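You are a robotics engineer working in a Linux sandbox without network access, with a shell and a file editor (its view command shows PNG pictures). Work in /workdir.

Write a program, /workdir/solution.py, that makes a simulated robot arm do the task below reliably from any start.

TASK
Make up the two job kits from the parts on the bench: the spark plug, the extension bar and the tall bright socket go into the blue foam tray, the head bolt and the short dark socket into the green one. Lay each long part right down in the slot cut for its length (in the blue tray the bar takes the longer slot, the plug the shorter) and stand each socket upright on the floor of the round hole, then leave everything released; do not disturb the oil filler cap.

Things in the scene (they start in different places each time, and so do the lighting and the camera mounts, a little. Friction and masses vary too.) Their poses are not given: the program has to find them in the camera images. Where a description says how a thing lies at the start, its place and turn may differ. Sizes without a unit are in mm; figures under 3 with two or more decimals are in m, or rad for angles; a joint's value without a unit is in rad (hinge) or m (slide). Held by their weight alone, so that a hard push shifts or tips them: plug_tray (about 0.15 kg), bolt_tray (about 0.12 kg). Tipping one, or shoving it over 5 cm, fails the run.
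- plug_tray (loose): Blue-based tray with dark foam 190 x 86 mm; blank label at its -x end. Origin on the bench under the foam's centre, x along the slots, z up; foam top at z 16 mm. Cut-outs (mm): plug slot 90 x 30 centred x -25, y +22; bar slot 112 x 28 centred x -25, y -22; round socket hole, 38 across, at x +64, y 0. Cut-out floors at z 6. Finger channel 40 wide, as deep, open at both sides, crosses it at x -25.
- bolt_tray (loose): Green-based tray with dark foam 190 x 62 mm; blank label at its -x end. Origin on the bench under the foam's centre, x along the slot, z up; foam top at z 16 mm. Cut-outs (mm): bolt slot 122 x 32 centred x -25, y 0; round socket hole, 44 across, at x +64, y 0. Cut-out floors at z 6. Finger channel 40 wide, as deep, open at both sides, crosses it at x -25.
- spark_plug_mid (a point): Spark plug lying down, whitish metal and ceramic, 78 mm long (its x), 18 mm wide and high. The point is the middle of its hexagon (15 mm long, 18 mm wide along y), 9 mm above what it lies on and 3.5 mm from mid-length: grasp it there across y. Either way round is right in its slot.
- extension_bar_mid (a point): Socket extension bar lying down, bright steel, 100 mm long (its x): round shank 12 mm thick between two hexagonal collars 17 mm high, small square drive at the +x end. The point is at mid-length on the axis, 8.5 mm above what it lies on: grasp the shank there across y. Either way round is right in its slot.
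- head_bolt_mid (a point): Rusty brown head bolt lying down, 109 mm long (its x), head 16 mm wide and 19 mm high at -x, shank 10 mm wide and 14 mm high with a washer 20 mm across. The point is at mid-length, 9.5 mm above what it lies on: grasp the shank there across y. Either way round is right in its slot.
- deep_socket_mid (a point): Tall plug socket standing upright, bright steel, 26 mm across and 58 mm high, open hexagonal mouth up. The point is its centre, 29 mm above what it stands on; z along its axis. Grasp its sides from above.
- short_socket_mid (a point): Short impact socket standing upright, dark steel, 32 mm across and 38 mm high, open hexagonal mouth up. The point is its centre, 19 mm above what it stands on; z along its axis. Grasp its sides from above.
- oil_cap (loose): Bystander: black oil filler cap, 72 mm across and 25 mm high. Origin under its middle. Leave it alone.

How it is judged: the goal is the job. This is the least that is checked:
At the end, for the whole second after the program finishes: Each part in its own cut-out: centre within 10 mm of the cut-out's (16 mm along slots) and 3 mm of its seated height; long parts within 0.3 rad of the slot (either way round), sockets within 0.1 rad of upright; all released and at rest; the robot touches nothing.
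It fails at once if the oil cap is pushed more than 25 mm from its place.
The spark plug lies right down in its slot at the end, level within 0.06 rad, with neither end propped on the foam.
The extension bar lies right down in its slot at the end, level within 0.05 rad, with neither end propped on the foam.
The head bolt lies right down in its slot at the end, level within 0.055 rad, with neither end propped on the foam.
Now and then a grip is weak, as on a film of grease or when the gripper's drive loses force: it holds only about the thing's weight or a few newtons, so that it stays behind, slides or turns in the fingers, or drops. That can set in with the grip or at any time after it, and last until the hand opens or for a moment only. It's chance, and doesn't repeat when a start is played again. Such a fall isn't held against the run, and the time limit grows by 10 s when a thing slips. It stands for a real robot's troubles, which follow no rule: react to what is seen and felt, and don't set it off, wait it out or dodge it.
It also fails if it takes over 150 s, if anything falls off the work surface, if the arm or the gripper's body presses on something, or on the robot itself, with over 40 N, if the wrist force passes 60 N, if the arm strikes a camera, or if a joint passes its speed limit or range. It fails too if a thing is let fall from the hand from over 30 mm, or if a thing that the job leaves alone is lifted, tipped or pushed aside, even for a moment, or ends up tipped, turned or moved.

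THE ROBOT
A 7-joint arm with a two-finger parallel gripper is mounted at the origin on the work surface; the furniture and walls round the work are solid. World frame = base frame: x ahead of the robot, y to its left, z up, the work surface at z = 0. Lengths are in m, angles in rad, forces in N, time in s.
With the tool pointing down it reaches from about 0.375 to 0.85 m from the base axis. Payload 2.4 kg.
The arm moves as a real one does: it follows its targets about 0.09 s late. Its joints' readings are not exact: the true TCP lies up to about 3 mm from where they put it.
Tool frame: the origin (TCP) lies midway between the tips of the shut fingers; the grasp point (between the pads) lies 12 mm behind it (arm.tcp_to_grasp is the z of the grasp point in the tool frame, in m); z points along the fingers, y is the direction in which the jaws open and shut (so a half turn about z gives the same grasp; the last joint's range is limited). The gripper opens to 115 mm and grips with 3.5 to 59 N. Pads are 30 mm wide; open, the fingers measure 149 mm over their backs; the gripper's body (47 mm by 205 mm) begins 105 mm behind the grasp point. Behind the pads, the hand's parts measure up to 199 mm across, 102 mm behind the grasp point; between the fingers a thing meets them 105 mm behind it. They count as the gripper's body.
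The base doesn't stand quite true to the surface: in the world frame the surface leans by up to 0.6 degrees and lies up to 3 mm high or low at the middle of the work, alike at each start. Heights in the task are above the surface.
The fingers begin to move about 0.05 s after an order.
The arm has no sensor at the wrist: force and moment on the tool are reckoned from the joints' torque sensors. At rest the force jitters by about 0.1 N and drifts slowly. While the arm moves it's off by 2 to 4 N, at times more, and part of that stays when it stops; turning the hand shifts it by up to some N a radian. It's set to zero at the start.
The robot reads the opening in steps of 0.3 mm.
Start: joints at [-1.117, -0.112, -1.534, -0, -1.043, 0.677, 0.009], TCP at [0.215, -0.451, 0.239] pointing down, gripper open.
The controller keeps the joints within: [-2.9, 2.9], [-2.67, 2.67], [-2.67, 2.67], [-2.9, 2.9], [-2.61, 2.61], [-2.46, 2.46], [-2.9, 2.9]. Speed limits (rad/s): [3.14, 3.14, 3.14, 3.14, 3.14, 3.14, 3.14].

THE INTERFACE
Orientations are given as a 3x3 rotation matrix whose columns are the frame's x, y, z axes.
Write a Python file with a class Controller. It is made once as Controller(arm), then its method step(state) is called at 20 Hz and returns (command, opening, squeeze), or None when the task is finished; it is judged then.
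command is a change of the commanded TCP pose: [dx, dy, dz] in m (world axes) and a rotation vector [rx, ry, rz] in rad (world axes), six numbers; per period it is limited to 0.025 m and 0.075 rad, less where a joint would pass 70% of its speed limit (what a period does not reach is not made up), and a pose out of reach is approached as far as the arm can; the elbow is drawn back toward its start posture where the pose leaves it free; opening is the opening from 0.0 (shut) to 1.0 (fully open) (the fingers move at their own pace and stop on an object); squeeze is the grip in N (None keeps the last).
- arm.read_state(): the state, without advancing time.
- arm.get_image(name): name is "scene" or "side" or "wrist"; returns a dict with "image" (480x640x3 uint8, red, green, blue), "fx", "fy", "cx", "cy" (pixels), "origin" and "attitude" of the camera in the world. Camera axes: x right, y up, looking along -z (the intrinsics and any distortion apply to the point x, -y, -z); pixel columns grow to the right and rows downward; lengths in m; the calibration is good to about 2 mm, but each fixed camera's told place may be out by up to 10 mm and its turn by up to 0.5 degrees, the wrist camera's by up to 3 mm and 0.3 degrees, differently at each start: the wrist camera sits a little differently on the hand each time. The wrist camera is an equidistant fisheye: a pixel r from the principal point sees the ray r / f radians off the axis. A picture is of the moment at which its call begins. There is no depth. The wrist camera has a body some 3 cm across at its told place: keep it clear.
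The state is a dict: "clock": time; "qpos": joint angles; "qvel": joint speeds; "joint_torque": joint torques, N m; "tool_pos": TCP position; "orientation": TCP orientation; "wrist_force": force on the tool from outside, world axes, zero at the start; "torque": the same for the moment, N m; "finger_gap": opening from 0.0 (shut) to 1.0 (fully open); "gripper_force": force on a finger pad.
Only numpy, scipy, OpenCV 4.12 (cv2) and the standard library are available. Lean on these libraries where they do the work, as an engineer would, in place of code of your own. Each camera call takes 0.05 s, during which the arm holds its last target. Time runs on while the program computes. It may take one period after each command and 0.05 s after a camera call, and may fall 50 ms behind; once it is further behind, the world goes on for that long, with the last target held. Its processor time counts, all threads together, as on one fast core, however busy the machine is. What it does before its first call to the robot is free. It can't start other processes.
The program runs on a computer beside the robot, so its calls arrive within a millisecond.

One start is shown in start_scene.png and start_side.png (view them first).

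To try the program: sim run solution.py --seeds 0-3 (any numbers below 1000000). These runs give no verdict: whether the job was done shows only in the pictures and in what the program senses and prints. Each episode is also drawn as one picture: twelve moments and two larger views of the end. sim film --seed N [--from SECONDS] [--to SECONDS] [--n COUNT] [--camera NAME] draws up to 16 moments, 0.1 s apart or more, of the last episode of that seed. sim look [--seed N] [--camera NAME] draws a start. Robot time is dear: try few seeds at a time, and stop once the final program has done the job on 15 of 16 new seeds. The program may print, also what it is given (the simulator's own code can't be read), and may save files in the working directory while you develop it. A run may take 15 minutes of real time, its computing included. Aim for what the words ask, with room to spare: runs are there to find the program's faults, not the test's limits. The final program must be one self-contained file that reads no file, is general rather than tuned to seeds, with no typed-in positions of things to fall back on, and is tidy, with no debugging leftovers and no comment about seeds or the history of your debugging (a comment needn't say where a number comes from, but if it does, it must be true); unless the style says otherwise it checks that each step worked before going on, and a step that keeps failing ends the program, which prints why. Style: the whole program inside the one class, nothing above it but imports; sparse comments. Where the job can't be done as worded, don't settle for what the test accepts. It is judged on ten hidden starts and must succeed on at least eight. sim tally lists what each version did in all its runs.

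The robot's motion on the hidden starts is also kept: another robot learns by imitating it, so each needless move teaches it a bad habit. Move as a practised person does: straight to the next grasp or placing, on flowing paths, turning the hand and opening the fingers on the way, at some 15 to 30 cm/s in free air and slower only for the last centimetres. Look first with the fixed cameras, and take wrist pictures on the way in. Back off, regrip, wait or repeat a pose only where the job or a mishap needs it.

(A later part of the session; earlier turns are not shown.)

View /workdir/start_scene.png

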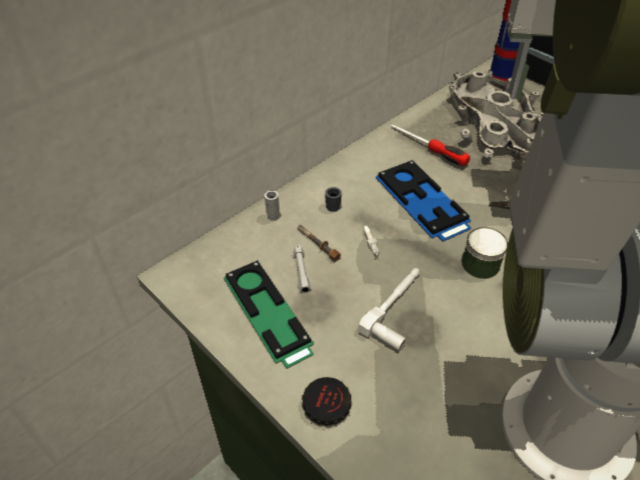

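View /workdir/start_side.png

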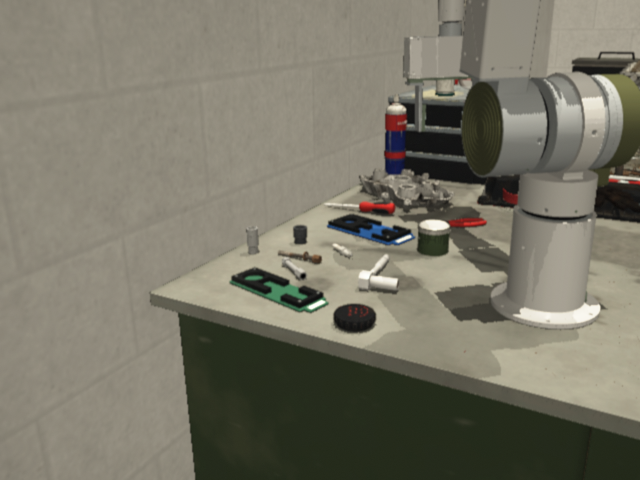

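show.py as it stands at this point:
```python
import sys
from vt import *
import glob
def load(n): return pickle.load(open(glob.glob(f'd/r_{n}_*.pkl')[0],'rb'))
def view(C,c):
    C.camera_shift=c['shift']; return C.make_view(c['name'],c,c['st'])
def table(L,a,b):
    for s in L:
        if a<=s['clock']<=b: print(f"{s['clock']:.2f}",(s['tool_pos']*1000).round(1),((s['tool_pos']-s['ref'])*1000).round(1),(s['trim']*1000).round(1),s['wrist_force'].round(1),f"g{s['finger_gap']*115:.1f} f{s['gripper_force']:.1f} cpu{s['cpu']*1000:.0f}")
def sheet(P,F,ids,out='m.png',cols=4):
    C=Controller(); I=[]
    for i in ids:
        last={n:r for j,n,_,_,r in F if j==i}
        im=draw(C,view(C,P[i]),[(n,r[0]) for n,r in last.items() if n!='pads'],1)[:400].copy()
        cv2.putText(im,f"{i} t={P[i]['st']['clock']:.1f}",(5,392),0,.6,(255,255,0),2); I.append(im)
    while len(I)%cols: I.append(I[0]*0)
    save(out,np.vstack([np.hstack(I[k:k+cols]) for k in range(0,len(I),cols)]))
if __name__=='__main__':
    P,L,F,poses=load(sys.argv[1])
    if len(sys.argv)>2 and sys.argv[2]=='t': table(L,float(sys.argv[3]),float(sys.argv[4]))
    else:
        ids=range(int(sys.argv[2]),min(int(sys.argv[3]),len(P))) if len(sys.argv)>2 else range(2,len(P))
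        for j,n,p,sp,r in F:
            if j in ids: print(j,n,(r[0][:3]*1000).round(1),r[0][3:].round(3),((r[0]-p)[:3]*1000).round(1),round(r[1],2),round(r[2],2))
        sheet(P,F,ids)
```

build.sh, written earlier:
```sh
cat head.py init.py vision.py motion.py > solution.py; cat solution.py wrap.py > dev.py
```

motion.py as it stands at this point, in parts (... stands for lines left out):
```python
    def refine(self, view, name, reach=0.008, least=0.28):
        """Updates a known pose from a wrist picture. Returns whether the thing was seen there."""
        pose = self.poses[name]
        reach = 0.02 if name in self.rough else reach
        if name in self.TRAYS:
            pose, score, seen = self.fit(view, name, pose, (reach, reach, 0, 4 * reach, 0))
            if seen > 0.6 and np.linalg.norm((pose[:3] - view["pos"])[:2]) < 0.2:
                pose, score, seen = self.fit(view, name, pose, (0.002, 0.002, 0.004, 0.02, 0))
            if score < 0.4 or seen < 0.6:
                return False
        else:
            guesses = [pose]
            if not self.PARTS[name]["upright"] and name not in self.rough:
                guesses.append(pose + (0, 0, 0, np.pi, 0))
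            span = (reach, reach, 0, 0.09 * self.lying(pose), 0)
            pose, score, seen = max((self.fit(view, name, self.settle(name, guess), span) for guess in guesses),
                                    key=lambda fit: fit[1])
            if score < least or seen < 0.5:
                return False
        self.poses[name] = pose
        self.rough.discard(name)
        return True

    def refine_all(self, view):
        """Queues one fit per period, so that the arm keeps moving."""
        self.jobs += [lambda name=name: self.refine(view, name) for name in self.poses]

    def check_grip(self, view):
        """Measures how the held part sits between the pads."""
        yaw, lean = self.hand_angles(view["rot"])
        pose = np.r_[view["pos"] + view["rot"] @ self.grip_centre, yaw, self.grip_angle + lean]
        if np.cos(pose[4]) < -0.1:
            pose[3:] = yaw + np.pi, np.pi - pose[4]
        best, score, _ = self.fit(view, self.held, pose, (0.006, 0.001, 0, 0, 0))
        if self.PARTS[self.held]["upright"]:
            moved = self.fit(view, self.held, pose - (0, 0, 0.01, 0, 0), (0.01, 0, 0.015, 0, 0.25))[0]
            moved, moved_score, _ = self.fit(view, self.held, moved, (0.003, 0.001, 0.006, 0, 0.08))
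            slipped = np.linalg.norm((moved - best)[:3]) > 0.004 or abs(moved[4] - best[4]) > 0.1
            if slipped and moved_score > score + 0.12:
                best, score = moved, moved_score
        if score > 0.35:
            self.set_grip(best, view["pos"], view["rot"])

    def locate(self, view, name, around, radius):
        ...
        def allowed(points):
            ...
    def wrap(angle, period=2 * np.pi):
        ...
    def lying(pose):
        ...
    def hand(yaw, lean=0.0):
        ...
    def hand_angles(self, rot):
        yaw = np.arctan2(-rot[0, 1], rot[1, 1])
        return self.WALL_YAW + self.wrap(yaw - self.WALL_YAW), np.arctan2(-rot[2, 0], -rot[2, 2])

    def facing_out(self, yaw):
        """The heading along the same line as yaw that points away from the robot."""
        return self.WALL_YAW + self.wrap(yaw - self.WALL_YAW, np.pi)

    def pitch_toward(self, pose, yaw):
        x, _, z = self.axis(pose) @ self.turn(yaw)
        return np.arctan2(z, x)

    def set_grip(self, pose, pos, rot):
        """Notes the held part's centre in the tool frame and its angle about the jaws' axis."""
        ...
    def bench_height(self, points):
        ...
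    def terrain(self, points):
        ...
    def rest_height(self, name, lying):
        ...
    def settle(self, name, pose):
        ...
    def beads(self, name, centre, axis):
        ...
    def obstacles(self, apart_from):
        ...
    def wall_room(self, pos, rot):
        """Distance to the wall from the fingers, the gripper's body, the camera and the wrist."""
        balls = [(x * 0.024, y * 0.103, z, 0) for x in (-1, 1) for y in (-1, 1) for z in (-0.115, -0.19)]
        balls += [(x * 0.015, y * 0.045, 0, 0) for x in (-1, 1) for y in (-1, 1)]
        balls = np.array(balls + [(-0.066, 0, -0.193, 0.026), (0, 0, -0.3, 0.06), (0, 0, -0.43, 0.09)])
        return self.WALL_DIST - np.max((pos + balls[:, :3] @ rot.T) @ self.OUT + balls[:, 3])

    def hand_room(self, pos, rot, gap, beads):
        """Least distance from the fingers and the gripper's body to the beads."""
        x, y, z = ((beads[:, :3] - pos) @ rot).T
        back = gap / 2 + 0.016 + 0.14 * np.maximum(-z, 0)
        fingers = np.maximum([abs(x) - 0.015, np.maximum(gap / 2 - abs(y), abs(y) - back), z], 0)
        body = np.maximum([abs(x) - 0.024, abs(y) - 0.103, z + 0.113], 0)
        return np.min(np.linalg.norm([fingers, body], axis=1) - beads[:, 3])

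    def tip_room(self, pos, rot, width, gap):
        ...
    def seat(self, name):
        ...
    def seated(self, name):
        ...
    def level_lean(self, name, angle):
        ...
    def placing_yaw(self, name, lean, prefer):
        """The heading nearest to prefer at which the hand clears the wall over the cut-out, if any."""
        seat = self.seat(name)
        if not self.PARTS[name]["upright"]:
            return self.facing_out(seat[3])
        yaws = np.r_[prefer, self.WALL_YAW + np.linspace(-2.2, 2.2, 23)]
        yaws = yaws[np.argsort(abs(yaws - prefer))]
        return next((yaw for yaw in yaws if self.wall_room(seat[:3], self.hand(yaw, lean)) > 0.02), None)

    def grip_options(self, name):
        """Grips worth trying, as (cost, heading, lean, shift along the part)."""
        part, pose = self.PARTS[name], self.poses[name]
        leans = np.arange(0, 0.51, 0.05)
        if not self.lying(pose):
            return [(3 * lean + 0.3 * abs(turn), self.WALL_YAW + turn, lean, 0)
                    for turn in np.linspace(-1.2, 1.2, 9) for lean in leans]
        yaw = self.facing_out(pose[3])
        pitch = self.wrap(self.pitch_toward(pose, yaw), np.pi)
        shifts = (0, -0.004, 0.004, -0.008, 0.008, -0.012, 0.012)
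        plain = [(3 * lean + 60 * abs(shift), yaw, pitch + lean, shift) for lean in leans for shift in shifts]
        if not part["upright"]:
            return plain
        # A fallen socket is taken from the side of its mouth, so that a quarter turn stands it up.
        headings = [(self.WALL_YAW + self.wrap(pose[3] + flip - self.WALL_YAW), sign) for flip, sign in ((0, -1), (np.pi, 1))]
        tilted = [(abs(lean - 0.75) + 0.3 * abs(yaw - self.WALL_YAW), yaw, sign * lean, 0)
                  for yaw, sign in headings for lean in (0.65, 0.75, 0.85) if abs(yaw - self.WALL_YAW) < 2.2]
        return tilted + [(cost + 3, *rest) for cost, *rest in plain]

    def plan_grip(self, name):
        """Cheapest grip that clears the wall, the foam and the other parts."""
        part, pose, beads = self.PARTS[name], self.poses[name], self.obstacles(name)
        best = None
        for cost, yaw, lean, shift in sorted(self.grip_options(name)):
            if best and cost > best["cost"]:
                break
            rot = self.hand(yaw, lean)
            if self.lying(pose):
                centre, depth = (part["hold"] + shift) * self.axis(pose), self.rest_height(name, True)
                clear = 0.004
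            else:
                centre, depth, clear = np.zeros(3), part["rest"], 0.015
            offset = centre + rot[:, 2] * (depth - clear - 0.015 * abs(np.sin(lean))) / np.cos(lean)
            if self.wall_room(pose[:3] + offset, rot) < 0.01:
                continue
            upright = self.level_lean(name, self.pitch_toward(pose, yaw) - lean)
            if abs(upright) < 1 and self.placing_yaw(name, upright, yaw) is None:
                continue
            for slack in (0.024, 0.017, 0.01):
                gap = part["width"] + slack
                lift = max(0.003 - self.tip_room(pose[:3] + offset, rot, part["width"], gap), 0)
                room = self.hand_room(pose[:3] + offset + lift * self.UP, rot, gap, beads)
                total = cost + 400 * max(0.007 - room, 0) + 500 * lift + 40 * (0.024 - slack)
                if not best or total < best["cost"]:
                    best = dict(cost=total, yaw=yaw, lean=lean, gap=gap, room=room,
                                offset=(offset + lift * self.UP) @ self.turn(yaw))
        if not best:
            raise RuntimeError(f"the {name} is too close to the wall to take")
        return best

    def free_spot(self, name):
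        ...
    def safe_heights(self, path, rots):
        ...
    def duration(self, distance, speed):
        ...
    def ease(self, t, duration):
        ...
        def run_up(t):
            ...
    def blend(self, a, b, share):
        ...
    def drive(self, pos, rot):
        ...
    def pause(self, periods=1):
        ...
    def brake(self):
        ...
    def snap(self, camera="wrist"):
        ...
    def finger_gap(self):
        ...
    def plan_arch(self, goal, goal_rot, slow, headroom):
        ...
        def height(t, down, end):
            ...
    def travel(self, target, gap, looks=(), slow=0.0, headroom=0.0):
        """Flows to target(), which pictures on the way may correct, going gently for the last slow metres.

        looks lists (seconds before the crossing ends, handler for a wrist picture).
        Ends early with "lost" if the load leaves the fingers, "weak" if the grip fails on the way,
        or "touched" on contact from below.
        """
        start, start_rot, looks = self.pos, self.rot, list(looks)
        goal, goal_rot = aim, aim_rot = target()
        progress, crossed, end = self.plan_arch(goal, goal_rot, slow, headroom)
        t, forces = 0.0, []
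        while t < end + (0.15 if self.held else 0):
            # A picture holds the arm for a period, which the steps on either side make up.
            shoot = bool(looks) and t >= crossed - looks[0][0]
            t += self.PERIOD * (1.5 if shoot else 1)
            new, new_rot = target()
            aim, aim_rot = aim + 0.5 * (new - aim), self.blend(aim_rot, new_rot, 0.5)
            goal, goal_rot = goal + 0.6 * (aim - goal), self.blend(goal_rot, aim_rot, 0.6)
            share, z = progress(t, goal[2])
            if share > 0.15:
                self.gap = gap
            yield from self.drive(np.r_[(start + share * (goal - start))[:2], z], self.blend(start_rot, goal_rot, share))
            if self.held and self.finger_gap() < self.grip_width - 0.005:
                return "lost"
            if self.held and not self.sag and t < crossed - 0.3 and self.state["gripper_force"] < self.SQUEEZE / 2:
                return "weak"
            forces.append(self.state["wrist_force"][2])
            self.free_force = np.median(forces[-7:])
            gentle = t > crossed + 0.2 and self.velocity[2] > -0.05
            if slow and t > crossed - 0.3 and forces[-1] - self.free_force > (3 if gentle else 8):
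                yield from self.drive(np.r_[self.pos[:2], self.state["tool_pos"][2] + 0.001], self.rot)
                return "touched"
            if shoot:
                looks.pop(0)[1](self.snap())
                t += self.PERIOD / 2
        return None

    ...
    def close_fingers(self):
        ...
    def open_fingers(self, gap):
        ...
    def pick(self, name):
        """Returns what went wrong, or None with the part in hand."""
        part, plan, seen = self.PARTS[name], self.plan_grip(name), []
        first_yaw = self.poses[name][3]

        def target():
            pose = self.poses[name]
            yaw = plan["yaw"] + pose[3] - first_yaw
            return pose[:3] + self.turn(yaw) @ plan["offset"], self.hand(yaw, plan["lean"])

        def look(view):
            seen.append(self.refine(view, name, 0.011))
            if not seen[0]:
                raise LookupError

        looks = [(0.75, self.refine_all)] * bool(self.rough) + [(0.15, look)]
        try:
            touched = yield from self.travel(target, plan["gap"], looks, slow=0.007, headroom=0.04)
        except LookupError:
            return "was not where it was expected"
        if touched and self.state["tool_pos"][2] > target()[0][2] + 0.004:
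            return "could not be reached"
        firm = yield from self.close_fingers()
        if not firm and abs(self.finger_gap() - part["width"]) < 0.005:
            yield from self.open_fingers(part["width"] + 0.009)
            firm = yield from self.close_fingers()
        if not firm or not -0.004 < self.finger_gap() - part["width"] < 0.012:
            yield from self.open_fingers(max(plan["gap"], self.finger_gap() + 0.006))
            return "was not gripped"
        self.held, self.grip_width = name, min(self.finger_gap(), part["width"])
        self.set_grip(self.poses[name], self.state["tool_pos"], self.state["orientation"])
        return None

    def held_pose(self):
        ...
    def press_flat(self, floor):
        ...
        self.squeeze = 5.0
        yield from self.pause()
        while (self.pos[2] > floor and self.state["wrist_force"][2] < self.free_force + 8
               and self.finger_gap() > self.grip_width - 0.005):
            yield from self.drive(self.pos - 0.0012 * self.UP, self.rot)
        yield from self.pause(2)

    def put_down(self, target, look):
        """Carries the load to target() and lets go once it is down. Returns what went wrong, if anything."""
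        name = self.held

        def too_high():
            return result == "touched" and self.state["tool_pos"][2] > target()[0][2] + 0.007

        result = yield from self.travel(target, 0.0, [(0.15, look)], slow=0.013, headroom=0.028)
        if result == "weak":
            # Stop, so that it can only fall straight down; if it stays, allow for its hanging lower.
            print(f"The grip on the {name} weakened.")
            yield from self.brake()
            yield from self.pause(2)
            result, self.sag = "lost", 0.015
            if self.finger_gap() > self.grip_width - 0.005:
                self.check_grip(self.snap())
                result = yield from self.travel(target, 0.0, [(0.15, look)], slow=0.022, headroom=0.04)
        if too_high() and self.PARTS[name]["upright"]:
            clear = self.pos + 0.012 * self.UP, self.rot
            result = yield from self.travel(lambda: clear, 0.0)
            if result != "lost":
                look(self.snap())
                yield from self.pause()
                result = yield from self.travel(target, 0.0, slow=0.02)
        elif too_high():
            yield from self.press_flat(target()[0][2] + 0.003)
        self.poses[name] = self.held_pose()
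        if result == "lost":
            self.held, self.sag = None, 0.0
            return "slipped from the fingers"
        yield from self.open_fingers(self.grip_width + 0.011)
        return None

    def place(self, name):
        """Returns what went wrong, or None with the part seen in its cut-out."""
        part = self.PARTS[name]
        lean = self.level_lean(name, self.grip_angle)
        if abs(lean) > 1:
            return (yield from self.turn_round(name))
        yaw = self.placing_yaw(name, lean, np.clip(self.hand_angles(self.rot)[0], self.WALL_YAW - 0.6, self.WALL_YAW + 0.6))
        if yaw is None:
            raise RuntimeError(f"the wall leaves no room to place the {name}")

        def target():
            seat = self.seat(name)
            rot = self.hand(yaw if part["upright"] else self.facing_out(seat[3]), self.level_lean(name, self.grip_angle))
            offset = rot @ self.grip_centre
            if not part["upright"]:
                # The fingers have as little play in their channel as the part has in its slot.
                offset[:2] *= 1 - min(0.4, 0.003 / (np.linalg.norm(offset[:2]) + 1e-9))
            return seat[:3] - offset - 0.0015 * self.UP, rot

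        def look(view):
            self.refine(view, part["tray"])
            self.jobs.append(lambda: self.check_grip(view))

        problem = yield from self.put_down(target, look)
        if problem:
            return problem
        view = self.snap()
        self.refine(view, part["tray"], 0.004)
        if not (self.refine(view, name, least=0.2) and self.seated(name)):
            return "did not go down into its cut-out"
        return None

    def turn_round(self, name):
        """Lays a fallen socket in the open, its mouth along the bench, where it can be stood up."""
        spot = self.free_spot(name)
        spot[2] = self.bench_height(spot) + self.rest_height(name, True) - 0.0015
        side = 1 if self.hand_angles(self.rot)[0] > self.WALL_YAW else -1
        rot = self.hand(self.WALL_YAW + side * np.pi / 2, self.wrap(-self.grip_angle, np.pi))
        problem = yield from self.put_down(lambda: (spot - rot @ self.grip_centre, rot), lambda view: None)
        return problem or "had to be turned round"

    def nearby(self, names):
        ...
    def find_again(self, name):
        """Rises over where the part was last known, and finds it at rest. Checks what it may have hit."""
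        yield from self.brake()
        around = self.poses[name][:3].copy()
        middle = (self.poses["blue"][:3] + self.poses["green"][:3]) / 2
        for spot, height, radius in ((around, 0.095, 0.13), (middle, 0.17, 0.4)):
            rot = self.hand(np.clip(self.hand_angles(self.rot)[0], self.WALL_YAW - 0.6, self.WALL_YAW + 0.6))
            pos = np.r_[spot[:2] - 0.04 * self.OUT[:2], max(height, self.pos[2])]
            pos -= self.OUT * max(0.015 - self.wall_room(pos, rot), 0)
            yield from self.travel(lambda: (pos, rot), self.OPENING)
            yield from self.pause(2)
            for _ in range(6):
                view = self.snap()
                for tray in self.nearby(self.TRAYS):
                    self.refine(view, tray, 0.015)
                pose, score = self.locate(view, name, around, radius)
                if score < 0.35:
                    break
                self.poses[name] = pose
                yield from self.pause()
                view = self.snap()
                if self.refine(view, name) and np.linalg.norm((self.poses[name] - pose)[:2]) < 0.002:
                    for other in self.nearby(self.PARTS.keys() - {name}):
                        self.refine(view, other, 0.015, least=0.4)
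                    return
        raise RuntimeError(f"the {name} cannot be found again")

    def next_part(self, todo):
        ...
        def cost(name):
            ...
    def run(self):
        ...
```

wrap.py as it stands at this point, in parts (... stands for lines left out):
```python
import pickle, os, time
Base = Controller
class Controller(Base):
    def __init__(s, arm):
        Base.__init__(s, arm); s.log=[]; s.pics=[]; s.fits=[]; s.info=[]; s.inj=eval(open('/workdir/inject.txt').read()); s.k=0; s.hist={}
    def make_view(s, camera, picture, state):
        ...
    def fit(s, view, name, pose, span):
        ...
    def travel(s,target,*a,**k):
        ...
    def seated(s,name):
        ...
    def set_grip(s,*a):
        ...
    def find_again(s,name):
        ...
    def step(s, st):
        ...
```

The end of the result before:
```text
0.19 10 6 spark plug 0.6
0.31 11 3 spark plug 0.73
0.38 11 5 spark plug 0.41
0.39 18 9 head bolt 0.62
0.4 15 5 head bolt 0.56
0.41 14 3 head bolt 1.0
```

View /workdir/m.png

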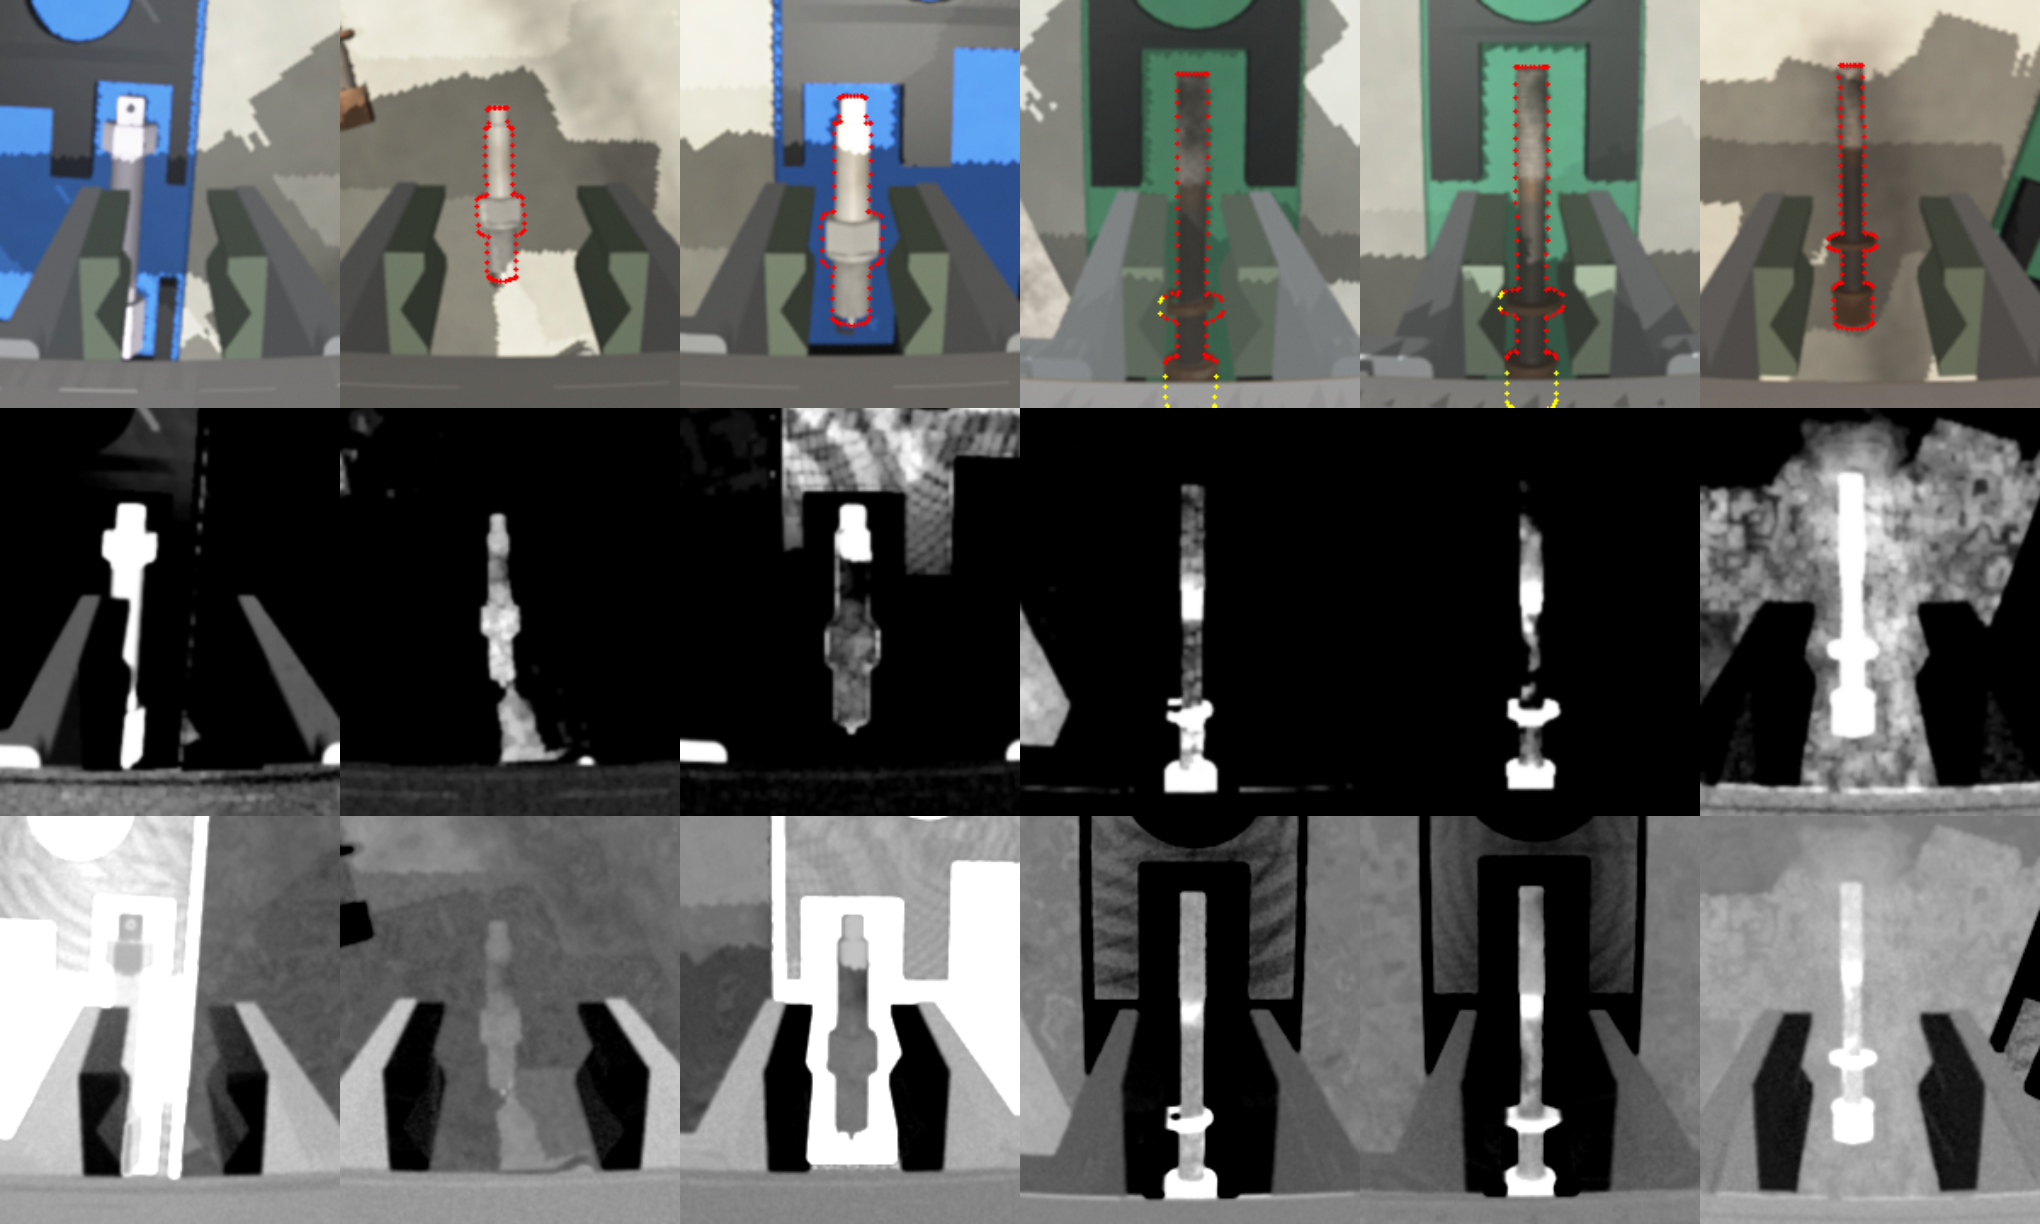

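```bash
cd /workdir; python3 - <<'E'
s=open('motion.py').read()
def rep(a,b):
    global s
    assert a in s,a
    s=s.replace(a,b)
rep("least=0.28","least=0.18"); rep("self.refine(view, name, least=0.2)","self.refine(view, name)")
a=s.index("    def refine_all"); b=s.index("    def check_grip")
s=s[:a]+'''    def refine_survey(self, view):
        """Corrects the fixed camera's poses, one per period so that the arm keeps moving."""
        surveyed = dict(self.poses)

        def shift_unseen():
            shifts = [self.poses[name][:2] - surveyed[name][:2] for name in surveyed.keys() - self.rough]
            for name in self.rough if shifts else ():
                self.poses[name] = surveyed[name] + np.r_[np.median(shifts, axis=0), 0, 0, 0]

        self.jobs += [lambda name=name: self.refine(view, name, least=0.35) for name in surveyed] + [shift_unseen]

'''+s[b:]
rep("(0, 0, -0.43, 0.09)]","(0, 0, -0.38, 0.08)]")
rep('''    def hand_room(''','''    def hand_fits(self, pos, rot, margin):
        """Whether the hand clears the wall, and the wrist the robot's own column."""
        wrist = pos - 0.37 * rot[:, 2]
        return self.wall_room(pos, rot) > margin and np.hypot(*wrist[:2]) > 0.31

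    def hand_room(''')
rep('''"""Least distance from the fingers and the gripper's body to the beads."""''','''"""Least distance from the fingers, the gripper's body and the camera to the beads."""''')
rep('''        return np.min(np.linalg.norm([fingers, body], axis=1) - beads[:, 3])''','''        camera = np.maximum(np.abs([x + 0.066, y, z + 0.193]) - 0.02, 0)
        return np.min(np.linalg.norm([fingers, body, camera], axis=1) - beads[:, 3])''')
rep("if self.wall_room(seat[:3], self.hand(yaw, lean)) > 0.02)","if self.hand_fits(seat[:3], self.hand(yaw, lean), 0.02))")
rep("at which the hand clears the wall over the cut-out","at which the hand fits over the cut-out")
rep("yaws = np.r_[prefer, self.WALL_YAW + np.linspace(-2.2, 2.2, 23)]","yaws = np.r_[prefer, self.WALL_YAW + np.linspace(-1.8, 1.8, 19)]")
rep("if abs(yaw - self.WALL_YAW) < 2.2]","if abs(yaw - self.WALL_YAW) < 1.9]")
rep("if self.wall_room(pose[:3] + offset, rot) < 0.01:","if not self.hand_fits(pose[:3] + offset, rot, 0.01):")
rep('''            if abs(upright) < 1 and self.placing_yaw(name, upright, yaw) is None:''','''            if abs(upright) < 1 and self.placing_yaw(name, upright, self.WALL_YAW) is None:''')
rep('is too close to the wall to take','lies where the hand does not fit')
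rep('''        yaw = self.placing_yaw(name, lean, np.clip(self.hand_angles(self.rot)[0], self.WALL_YAW - 0.6, self.WALL_YAW + 0.6))
''','''        yaw = self.placing_yaw(name, lean, self.outward_yaw() if abs(lean) < 0.55 else self.WALL_YAW)
''')
rep("rot = self.hand(np.clip(self.hand_angles(self.rot)[0], self.WALL_YAW - 0.6, self.WALL_YAW + 0.6))","rot = self.hand(self.outward_yaw())")
rep("the wall leaves no room to place","there is no room for the hand to place")
rep('''    def pitch_toward(''','''    def outward_yaw(self):
        return np.clip(self.hand_angles(self.rot)[0], self.WALL_YAW - 0.6, self.WALL_YAW + 0.6)

    def pitch_toward(''')
rep('''                looks.pop(0)[1](self.snap())
''','''                if looks.pop(0)[1](self.snap()) is False:
                    return "unseen"
''')
rep('''        Ends early with "lost" if the load leaves the fingers, "weak" if the grip fails on the way,
        or "touched" on contact from below.''','''        Ends early with "unseen" if a handler returns False, "lost" if the load leaves the fingers,
        "weak" if the grip fails on the way, or "touched" on contact from below.''')
a=s.index("        def look(view):\n            seen.append"); b=s.index("        firm = yield from self.close_fingers()")
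s=s[:a]+'''        looks = [(0.75, self.refine_survey)] if self.rough == self.poses.keys() else []
        looks.append((0.15, lambda view: self.refine(view, name, 0.011)))
        result = yield from self.travel(target, plan["gap"], looks, slow=0.007, headroom=0.04)
        if result == "unseen":
            return "was not where it was expected"
        if result == "touched" and self.state["tool_pos"][2] > target()[0][2] + 0.004:
            return "could not be reached"
'''+s[b:]
rep("part, plan, seen = self.PARTS[name], self.plan_grip(name), []","part, plan = self.PARTS[name], self.plan_grip(name)")
rep("if score < 0.35:\n                    break","if score < 0.3:\n                    break")
rep('''        result = yield from self.travel(target, 0.0, [(0.15, look)], slow=0.013''','''        looks = [(0.15, look)] if look else []
        result = yield from self.travel(target, 0.0, looks, slow=0.013''')
rep("self.travel(target, 0.0, [(0.15, look)], slow=0.022","self.travel(target, 0.0, looks, slow=0.022")
rep('if too_high() and self.PARTS[name]["upright"]:','if too_high() and self.PARTS[name]["upright"] and look:')
rep("def put_down(self, target, look):","def put_down(self, target, look=None):")
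rep(", rot), lambda view: None)",", rot))")
open('motion.py','w').write(s)
s=open('wrap.py').read()
s=s.replace("s.inj=eval(open('/workdir/inject.txt').read())","import random; U=random.SystemRandom().uniform; s.inj=eval(open('/workdir/inject.txt').read())")
open('wrap.py','w').write(s)
E
sh build.sh; echo "{'tall socket':(U(.7,1.4),7),'short socket':(U(.7,1.4),7),'spark plug':(U(.8,1.4),4),'extension bar':(U(.8,1.4),4),'head bolt':(U(.9,1.4),4)}" > inject.txt; sim run dev.py --seeds 15-18 | grep -v -e "weak err" -e weakened -e "slipped from"
```

```text
seed 15: ran (21.38 s, 1.63 s of it while the program computed)
  peaks (forces smoothed over 0.04 s; joint_speed as a share of its limit): {'wrist_N': 12.74, 'joint_speed': 0.35}
  printed:
    Stopping: the short socket lies where the hand does not fit.
    2.8 None touched err [ 1.3 -0.2  0.7] lean 0.00
    4.0 INJECT head bolt
    4.4 head bolt lost err [-0.6  2.6 17.3] lean 0.00
    4.4 FIND head bolt from [ 0.447 -0.331  0.029 -0.569  0.   ]
    6.0 found [ 0.437 -0.336  0.013  5.705  0.   ]
    8.8 head bolt None err [ 0.6  0.2 -0.2] lean 0.00 | seated True [-1.8  1. ] sc 0.47
    12.5 INJECT spark plug
    12.9 spark plug lost err [  43.2 -138.3   28.4] lean 0.00
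    12.9 FIND spark plug from [ 0.49  -0.008  0.042 -0.641  0.   ]
    14.3 found [ 0.477 -0.024  0.01   5.603  0.   ]
    17.4 INJECT short socket
    18.1 short socket lost err [-22.3  75.9  31. ] lean 0.20
    18.1 FIND short socket from [ 0.516 -0.301  0.052  0.     1.571]
    19.9 found [ 0.538 -0.312  0.015  4.735  0.   ] | seated True [-0.9  1.2] sc 0.51
    r_22_2773.pkl shift [ 0.7 -2.1  2.9] z [1.8, -1.6] weak [4.17] 15
seed 16: ran (32.03 s, 1.73 s of it while the program computed)
  peaks (forces smoothed over 0.04 s; joint_speed as a share of its limit): {'wrist_N': 31.7, 'joint_speed': 0.32}
  printed:
    Stopping: the tall socket lies where the hand does not fit.
    4.2 INJECT extension bar
    4.7 FIND extension bar from [ 0.414 -0.357  0.039 -0.554  0.   ]
    6.2 found [ 0.42  -0.335  0.022  5.835 -0.159] | seated False [-10.6  27.5] sc 0.76
    9.1 extension bar touched err [-1.  -0.3  5.5] lean 0.00 | seated True [ 1.1 -0.5] sc 0.79
    13.0 INJECT head bolt
    13.5 head bolt lost err [ 1.4  4.2 21.6] lean 0.00
    13.5 FIND head bolt from [ 0.476  0.086  0.036 -0.427  0.   ]
    15.2 found [0.477 0.077 0.016 5.876 0.   ]
    17.9 INJECT spark plug
    18.5 FIND spark plug from [ 0.451 -0.189  0.041 -0.644  0.   ]
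    19.8 found [ 0.454 -0.154  0.009  5.711  0.   ]
    23.4 spark plug None err [ 0.7 -0.   0.2] lean 0.00 | seated True [1.3 0.1] sc 0.69
    27.6 INJECT tall socket
    28.2 tall socket lost err [ 12.7 142.6  53.1] lean 0.25
    28.2 FIND tall socket from [ 0.551 -0.26   0.086  0.     1.571]
    30.6 found [ 0.552 -0.292  0.013  4.514  0.   ] | seated True [2.8 0.2] sc 0.74
    r_21_2772.pkl shift [-1.2  0.2  2. ] z [0.1, 0.6] weak [4.38] 22
seed 17: ran (33.21 s, 1.86 s of it while the program computed)
  peaks (forces smoothed over 0.04 s; joint_speed as a share of its limit): {'wrist_N': 30.92, 'joint_speed': 0.5}
  printed:
    The short socket was not gripped.
    Stopping: the short socket cannot be found again.
    4.2 INJECT head bolt
    4.6 head bolt touched err [ 0.1 -0.   5.5] lean 0.00 | seated True [ 2.4 -0.2] sc 0.66
    8.7 INJECT extension bar
    9.1 extension bar touched err [-0.4  0.8  6.5] lean 0.00 | seated True [5.7 0.4] sc 0.75
    12.5 INJECT spark plug
    12.9 spark plug touched err [ 3.5  3.  13.1] lean 0.00 | seated True [-2.   2.4] sc 0.73
    17.4 INJECT tall socket
    18.0 tall socket touched err [1.3 0.8 2.4] lean 0.05 | seated True [ 3.3 -0.4] sc 0.71
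    22.3 INJECT short socket
    23.0 short socket lost err [-0.5 -0.4 10.3] lean 0.25
    23.0 FIND short socket from [ 0.408 -0.383  0.033  0.     1.571]
    24.9 found [ 0.41  -0.378  0.023  3.024  0.   ] | seated True [3.1 0.1] sc 0.72
    27.6 FIND short socket from [ 0.401 -0.375  0.023  2.974  0.   ]
    r_20_2774.pkl shift [2.1 0.2 2.7] z [1.7, 1.5] weak [4.42] 20
seed 18: ran (31.75 s, 2.4 s of it while the program computed)
  peaks (forces smoothed over 0.04 s; joint_speed as a share of its limit): {'wrist_N': 43.99, 'joint_speed': 0.38}
  printed:
    The extension bar could not be reached.
    The extension bar could not be reached.
    The extension bar was not gripped.
    The extension bar was not gripped.
    The extension bar was not gripped.
    Stopping: the extension bar failed 6 times.
    4.4 INJECT head bolt
    4.9 FIND head bolt from [ 0.488  0.074  0.042 -0.544  0.   ]
    6.4 found [0.472 0.033 0.012 5.7   0.   ]
    8.9 GRIP moved [ 2.5 -0.  -0. ] 0.00
    9.5 head bolt touched err [0.1 1.6 2.2] lean 0.00 | seated True [3.8 2.4] sc 0.59
    12.7 INJECT extension bar
    13.3 FIND extension bar from [ 0.411 -0.217  0.041 -0.48   0.   ]
    14.7 found [ 0.421 -0.189  0.009  5.796  0.   ]
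    15.6 None touched err [ 1.3 -3.9 10.8] lean 0.00
    15.6 FIND extension bar from [ 0.421 -0.189  0.009  5.795  0.   ]
    17.2 found [ 0.421 -0.19   0.009  5.795  0.   ]
    18.1 None touched err [ 1.7 -7.1 11.9] lean 0.00
    18.1 FIND extension bar from [ 0.422 -0.19   0.009  5.794  0.   ]
    19.8 found [ 0.421 -0.189  0.009  5.795  0.   ]
    21.2 None touched err [ 1.3 -0.3  1.4] lean 0.35
    22.2 FIND extension bar from [ 0.421 -0.19   0.009  5.793  0.   ]
    23.8 found [ 0.421 -0.188  0.009  5.796  0.   ]
    25.3 None touched err [ 1.1 -0.2  0.9] lean 0.35
    26.3 FIND extension bar from [ 0.421 -0.189  0.009  5.793  0.   ]
    27.9 found [ 0.42  -0.187  0.009  5.788  0.   ]
    29.4 None touched err [ 1.3 -0.2  1.3] lean 0.35
    r_23_2776.pkl shift [-1.4  1.1  2.3] z [-0.2, 1.8] weak [4.61] 13
seed 15 drawn, picture: /workdir/pics/film_24_15.png
seed 16 drawn, picture: /workdir/pics/film_24_16.png
seed 17 drawn, picture: /workdir/pics/film_24_17.png
seed 18 drawn, picture: /workdir/pics/film_24_18.png
4 run
```

```bash
cd /workdir; python3 - <<'E'
from show import *
C=Controller(); I=[]
def add(run,ts):
    P,L,F,poses=load(run)
    for t in ts:
        j=min((i for i in range(len(P)) if P[i]['name']=='wrist'),key=lambda i:abs(P[i]['st']['clock']-t))
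        C.poses=dict(P[min(j+1,len(P)-1)]['poses']); im=draw(C,view(C,P[j]),[(n,p) for n,p in C.poses.items() if n in C.PARTS],1)[:400].copy()
        cv2.putText(im,f"r{run} {j} t={P[j]['st']['clock']:.1f}",(5,392),0,.6,(255,255,0),2); I.append(im)
    print(run,[(round(l['clock'],2),l['wrist_force'].round(0).tolist(),l['held']) for l in L if np.linalg.norm(l['wrist_force'])>18][:14])
add(22,[19.9]);add(21,[6.2,30.6]);add(20,[13.1,24.9,26.3,28.8,32]);add(23,[14.7,15.2,20.6,23.8])
save('m.png',np.vstack([np.hstack(I[k:k+4]) for k in (0,4,8)]))
P,L,F,_=load(23); table(L,14.7,16); table(L,20.9,22.3)
E
```

View /workdir/m.png

```text
22 [(4.47, [-6.0, 3.0, 18.0], None)]
21 [(13.57, [2.0, -2.0, 40.0], None), (13.62, [-1.0, -0.0, 23.0], None), (13.68, [-3.0, 0.0, 31.0], None), (13.72, [-4.0, 0.0, 32.0], None), (13.78, [-4.0, 1.0, 33.0], None), (13.82, [-4.0, 0.0, 33.0], None), (13.88, [-4.0, 1.0, 32.0], None), (13.93, [-4.0, 1.0, 32.0], None), (13.97, [-3.0, 0.0, 29.0], None), (14.03, [-2.0, 0.0, 21.0], None)]
20 [(4.57, [-2.0, 2.0, 19.0], 'head bolt'), (4.62, [-3.0, 1.0, 18.0], None), (12.87, [-0.0, 5.0, 18.0], 'spark plug'), (12.92, [0.0, 2.0, 22.0], 'spark plug'), (12.97, [-0.0, 3.0, 19.0], 'spark plug'), (13.12, [-5.0, -1.0, 28.0], None), (13.17, [-5.0, -4.0, 34.0], None), (13.22, [-3.0, 1.0, 25.0], None), (23.02, [-7.0, 2.0, 24.0], None), (23.07, [-7.0, 3.0, 28.0], None), (23.12, [-8.0, 3.0, 30.0], None), (23.17, [-8.0, 3.0, 30.0], None), (23.22, [-8.0, 3.0, 30.0], None), (23.27, [-8.0, 3.0, 30.0], None)]
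23 [(15.56, [-7.0, -5.0, 23.0], None), (15.61, [-9.0, -8.0, 34.0], None), (18.09, [-10.0, -6.0, 43.0], None), (18.14, [-12.0, -8.0, 47.0], None), (18.19, [-4.0, -7.0, 25.0], None)]
14.76 [ 373.3 -207.3   95.3] [-0.7 -1.   0.4] [0. 0. 0.] [ 0.6 -2.4  0.2] g109.4 f0.0 cpu0
14.81 [ 373.2 -207.2   95. ] [-3.7 -1.9  0.8] [0. 0. 0.] [ 0.2 -2.3 -0.1] g113.0 f0.0 cpu0
14.86 [ 373.1 -207.2   94.7] [-8.4 -3.7  2.2] [0. 0. 0.] [ 0.1 -2.4  0.8] g114.3 f0.0 cpu0
14.91 [ 372.7 -206.8   93.3] [-15.3  -5.6   4.2] [0. 0. 0.] [-0.5 -3.5  1.3] g114.9 f0.0 cpu0
14.96 [ 373.7 -204.5   90.7] [-21.9  -6.1   6.5] [0. 0. 0.] [-2.9 -2.7  1. ] g112.3 f0.0 cpu0
15.01 [ 379.2 -202.6   88.1] [-24.1  -7.   10.4] [0. 0. 0.] [-4.2 -1.5  1.6] g107.3 f0.0 cpu0
15.06 [ 387.4 -201.    85.1] [-22.8  -7.8  15.4] [0. 0. 0.] [-1.5 -2.7  1.6] g101.5 f0.0 cpu0
15.11 [ 395.9 -198.6   80.2] [-19.7  -7.3  19.4] [0. 0. 0.] [-1.2 -2.8  3.2] g95.5 f0.0 cpu0
15.16 [ 403.3 -195.8   72.9] [-15.6  -5.8  21.7] [0. 0. 0.] [-0.1 -2.4  1.1] g89.4 f0.0 cpu0
15.21 [ 409.4 -193.3   64.2] [-11.4  -3.9  26.7] [0. 0. 0.] [-0.1 -2.   0.4] g83.1 f0.0 cpu0
15.26 [ 413.8 -191.2   54.8] [-7.3 -1.9 28.9] [0. 0. 0.] [-0.1 -1.1  0.8] g77.1 f0.0 cpu15
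15.36 [ 419.9 -190.3   37. ] [-1.3 -1.  17.1] [0. 0. 0.] [ 2.  -2.7 -1.7] g64.8 f0.0 cpu0
15.41 [ 418.7 -189.7   31.1] [-2.7 -0.4 15.9] [0. 0. 0.] [-3.5 -1.3  0.9] g58.5 f0.0 cpu0
15.46 [ 421.8 -190.6   24.4] [ 0.4 -1.4 12.7] [0. 0. 0.] [ 1.5 -2.2  1.2] g52.5 f0.0 cpu0
15.51 [ 421.1 -190.2   17.8] [-0.3 -1.   8.6] [0. 0. 0.] [ 0.3 -2.6  1. ] g46.2 f0.0 cpu0
15.56 [ 420.2 -191.7   15.8] [-1.2 -2.5 -1. ] [0. 0. 0.] [-6.9 -5.1 22.7] g40.1 f10.0 cpu0
15.61 [ 420.7 -193.2   15.3] [-0.7 -4.  -6.5] [0. 0. 0.] [-8.6 -7.9 34. ] g34.1 f16.7 cpu0
15.66 [ 422.9 -190.6   12.5] [  1.5  -1.4 -12.5] [0. 0. 0.] [ 6.  -3.2 -0. ] g30.7 f0.0 cpu0
15.71 [ 417.1 -187.2   11.7] [ -4.3   2.  -15.3] [0. 0. 0.] [-2.3  2.  -2. ] g29.6 f0.0 cpu0
15.76 [ 417.8 -188.7   16.2] [ -3.6   0.5 -12.2] [0. 0. 0.] [-1.4 -1.3 -0.9] g29.1 f0.0 cpu0
15.81 [ 421.8 -189.5   21.4] [ 0.4 -0.2 -7.9] [0. 0. 0.] [ 0.1 -1.1  0.9] g29.1 f0.0 cpu0
15.86 [ 422.9 -190.2   24.9] [ 1.7 -1.  -4.6] [0. 0. 0.] [-0.3 -1.8  1.1] g29.1 f0.0 cpu0
15.91 [ 422.2 -190.1   26.7] [ 2.3 -1.2 -3.6] [0. 0. 0.] [-0.9 -1.8  0.1] g29.1 f0.0 cpu0
15.96 [ 421.7 -189.4   27.5] [ 4.8 -1.4 -4.3] [0. 0. 0.] [ 0.  -1.  -0.2] g29.1 f0.0 cpu0
20.93 [ 412.1 -185.7   34.1] [ 1.9 -1.8 11.8] [0. 0. 0.] [ 1.9 -1.6 -0.6] g36.5 f0.0 cpu0
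20.98 [ 409.6 -184.5   27.6] [-0.6 -0.7  6.8] [0. 0. 0.] [-1.  -2.8 -2. ] g36.2 f0.0 cpu0
21.03 [ 408.9 -184.1   23.6] [-1.4 -0.2  3.8] [0. 0. 0.] [ 0.  -1.8 -1.1] g36.2 f0.0 cpu0
21.08 [ 409.6 -184.3   21.8] [-0.6 -0.4  2.7] [0. 0. 0.] [ 1.1 -1.6 -0.7] g35.9 f0.0 cpu0
21.13 [ 410.6 -184.5   20.9] [ 0.3 -0.7  2.1] [0. 0. 0.] [ 0.7 -2.3  0.1] g35.9 f0.0 cpu0
21.18 [ 410.9 -184.6   20.1] [ 0.6 -0.8 -1. ] [0. 0. 0.] [-1.5 -1.9  4.5] g35.9 f2.6 cpu0
21.23 [ 411.3 -184.7   20.1] [ 1.  -0.9 -1. ] [0. 0. 0.] [-0.7 -1.9  4.9] g35.9 f2.2 cpu0
21.28 [ 411.4 -184.7   20.2] [ 1.1 -0.8 -1. ] [0. 0. 0.] [-0.6 -2.   4.1] g35.9 f1.8 cpu0
21.33 [ 411.5 -185.    20.2] [ 1.3 -1.1 -0.9] [0. 0. 0.] [ 0.2 -3.3  3.3] g33.3 f1.2 cpu0
21.38 [ 411.6 -184.9   20.2] [ 1.3 -1.1 -0.9] [0. 0. 0.] [ 0.3 -3.4  2.8] g28.3 f0.9 cpu0
21.43 [ 411.6 -184.9   20.2] [ 1.3 -1.  -0.9] [0. 0. 0.] [ 0.3 -3.7  2.8] g22.6 f1.1 cpu0
21.48 [ 411.4 -184.8   20.2] [ 1.1 -1.  -1. ] [0. 0. 0.] [ 0.3 -3.6  1.8] g16.5 f0.6 cpu0
21.53 [ 410.6 -184.3   19.6] [ 0.3 -0.5 -1.6] [0. 0. 0.] [ 0.1 -2.7  1.5] g10.5 f0.3 cpu0
21.58 [ 409.9 -183.9   19.1] [-0.4 -0.1 -2. ] [0. 0. 0.] [ 0.7 -2.2 -0. ] g4.5 f0.2 cpu0
21.63 [ 409.9 -183.9   19.3] [-0.3 -0.1 -1.8] [0. 0. 0.] [ 1.1 -2.4  0.1] g1.6 f0.0 cpu0
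21.68 [ 409.9 -184.    19.4] [-0.3 -0.1 -1.8] [0. 0. 0.] [ 1.2 -2.6  0.3] g0.5 f0.0 cpu0
21.73 [ 409.8 -183.9   19.2] [-0.5 -0.  -1.9] [0. 0. 0.] [ 1.3 -2.3  0.9] g0.5 f0.3 cpu0
21.78 [ 409.8 -183.9   19.3] [-0.5 -0.1 -1.8] [0. 0. 0.] [ 1.6 -2.5  0.8] g0.5 f0.1 cpu0
21.83 [ 409.7 -183.8   19.4] [-0.6  0.  -1.8] [0. 0. 0.] [ 1.6 -2.3  0.5] g0.5 f0.1 cpu0
21.88 [ 409.5 -183.8   19.4] [-0.7  0.  -1.7] [0. 0. 0.] [ 1.3 -2.2  0.3] g0.5 f0.1 cpu0
21.93 [ 409.4 -183.9   19.5] [-0.8  0.  -1.7] [0. 0. 0.] [ 1.1 -2.2  0.3] g3.1 f0.0 cpu0
21.98 [ 409.4 -183.8   19.5] [-0.9  0.1 -1.6] [0. 0. 0.] [ 1.1 -2.1  0.1] g8.1 f0.0 cpu0
22.03 [ 409.3 -183.8   19.5] [-0.9  0.1 -1.6] [0. 0. 0.] [ 1.1 -2.4  0.1] g13.9 f0.0 cpu0
22.08 [ 409.4 -183.7   19.5] [-0.9  0.2 -1.6] [0. 0. 0.] [ 1.3 -1.7  0.5] g19.9 f0.3 cpu0
22.13 [ 409.4 -183.7   19.6] [-0.9  0.1 -1.6] [0. 0. 0.] [ 1.3 -1.9  0.6] g26.0 f0.2 cpu0
22.18 [ 409.3 -183.7   19.5] [-1.   0.1 -1.6] [0. 0. 0.] [ 1.4 -2.   0.2] g31.7 f0.2 cpu0
22.23 [ 409.3 -183.7   19.5] [-1.   0.2 -1.8] [0. 0. 0.] [ 1.2 -1.8  0.1] g34.6 f0.2 cpu1
22.28 [ 409.2 -183.7   19.5] [-1.   0.1 -2.6] [0. 0. 0.] [ 1.3 -2.2  0.3] g35.4 f0.2 cpu0
```

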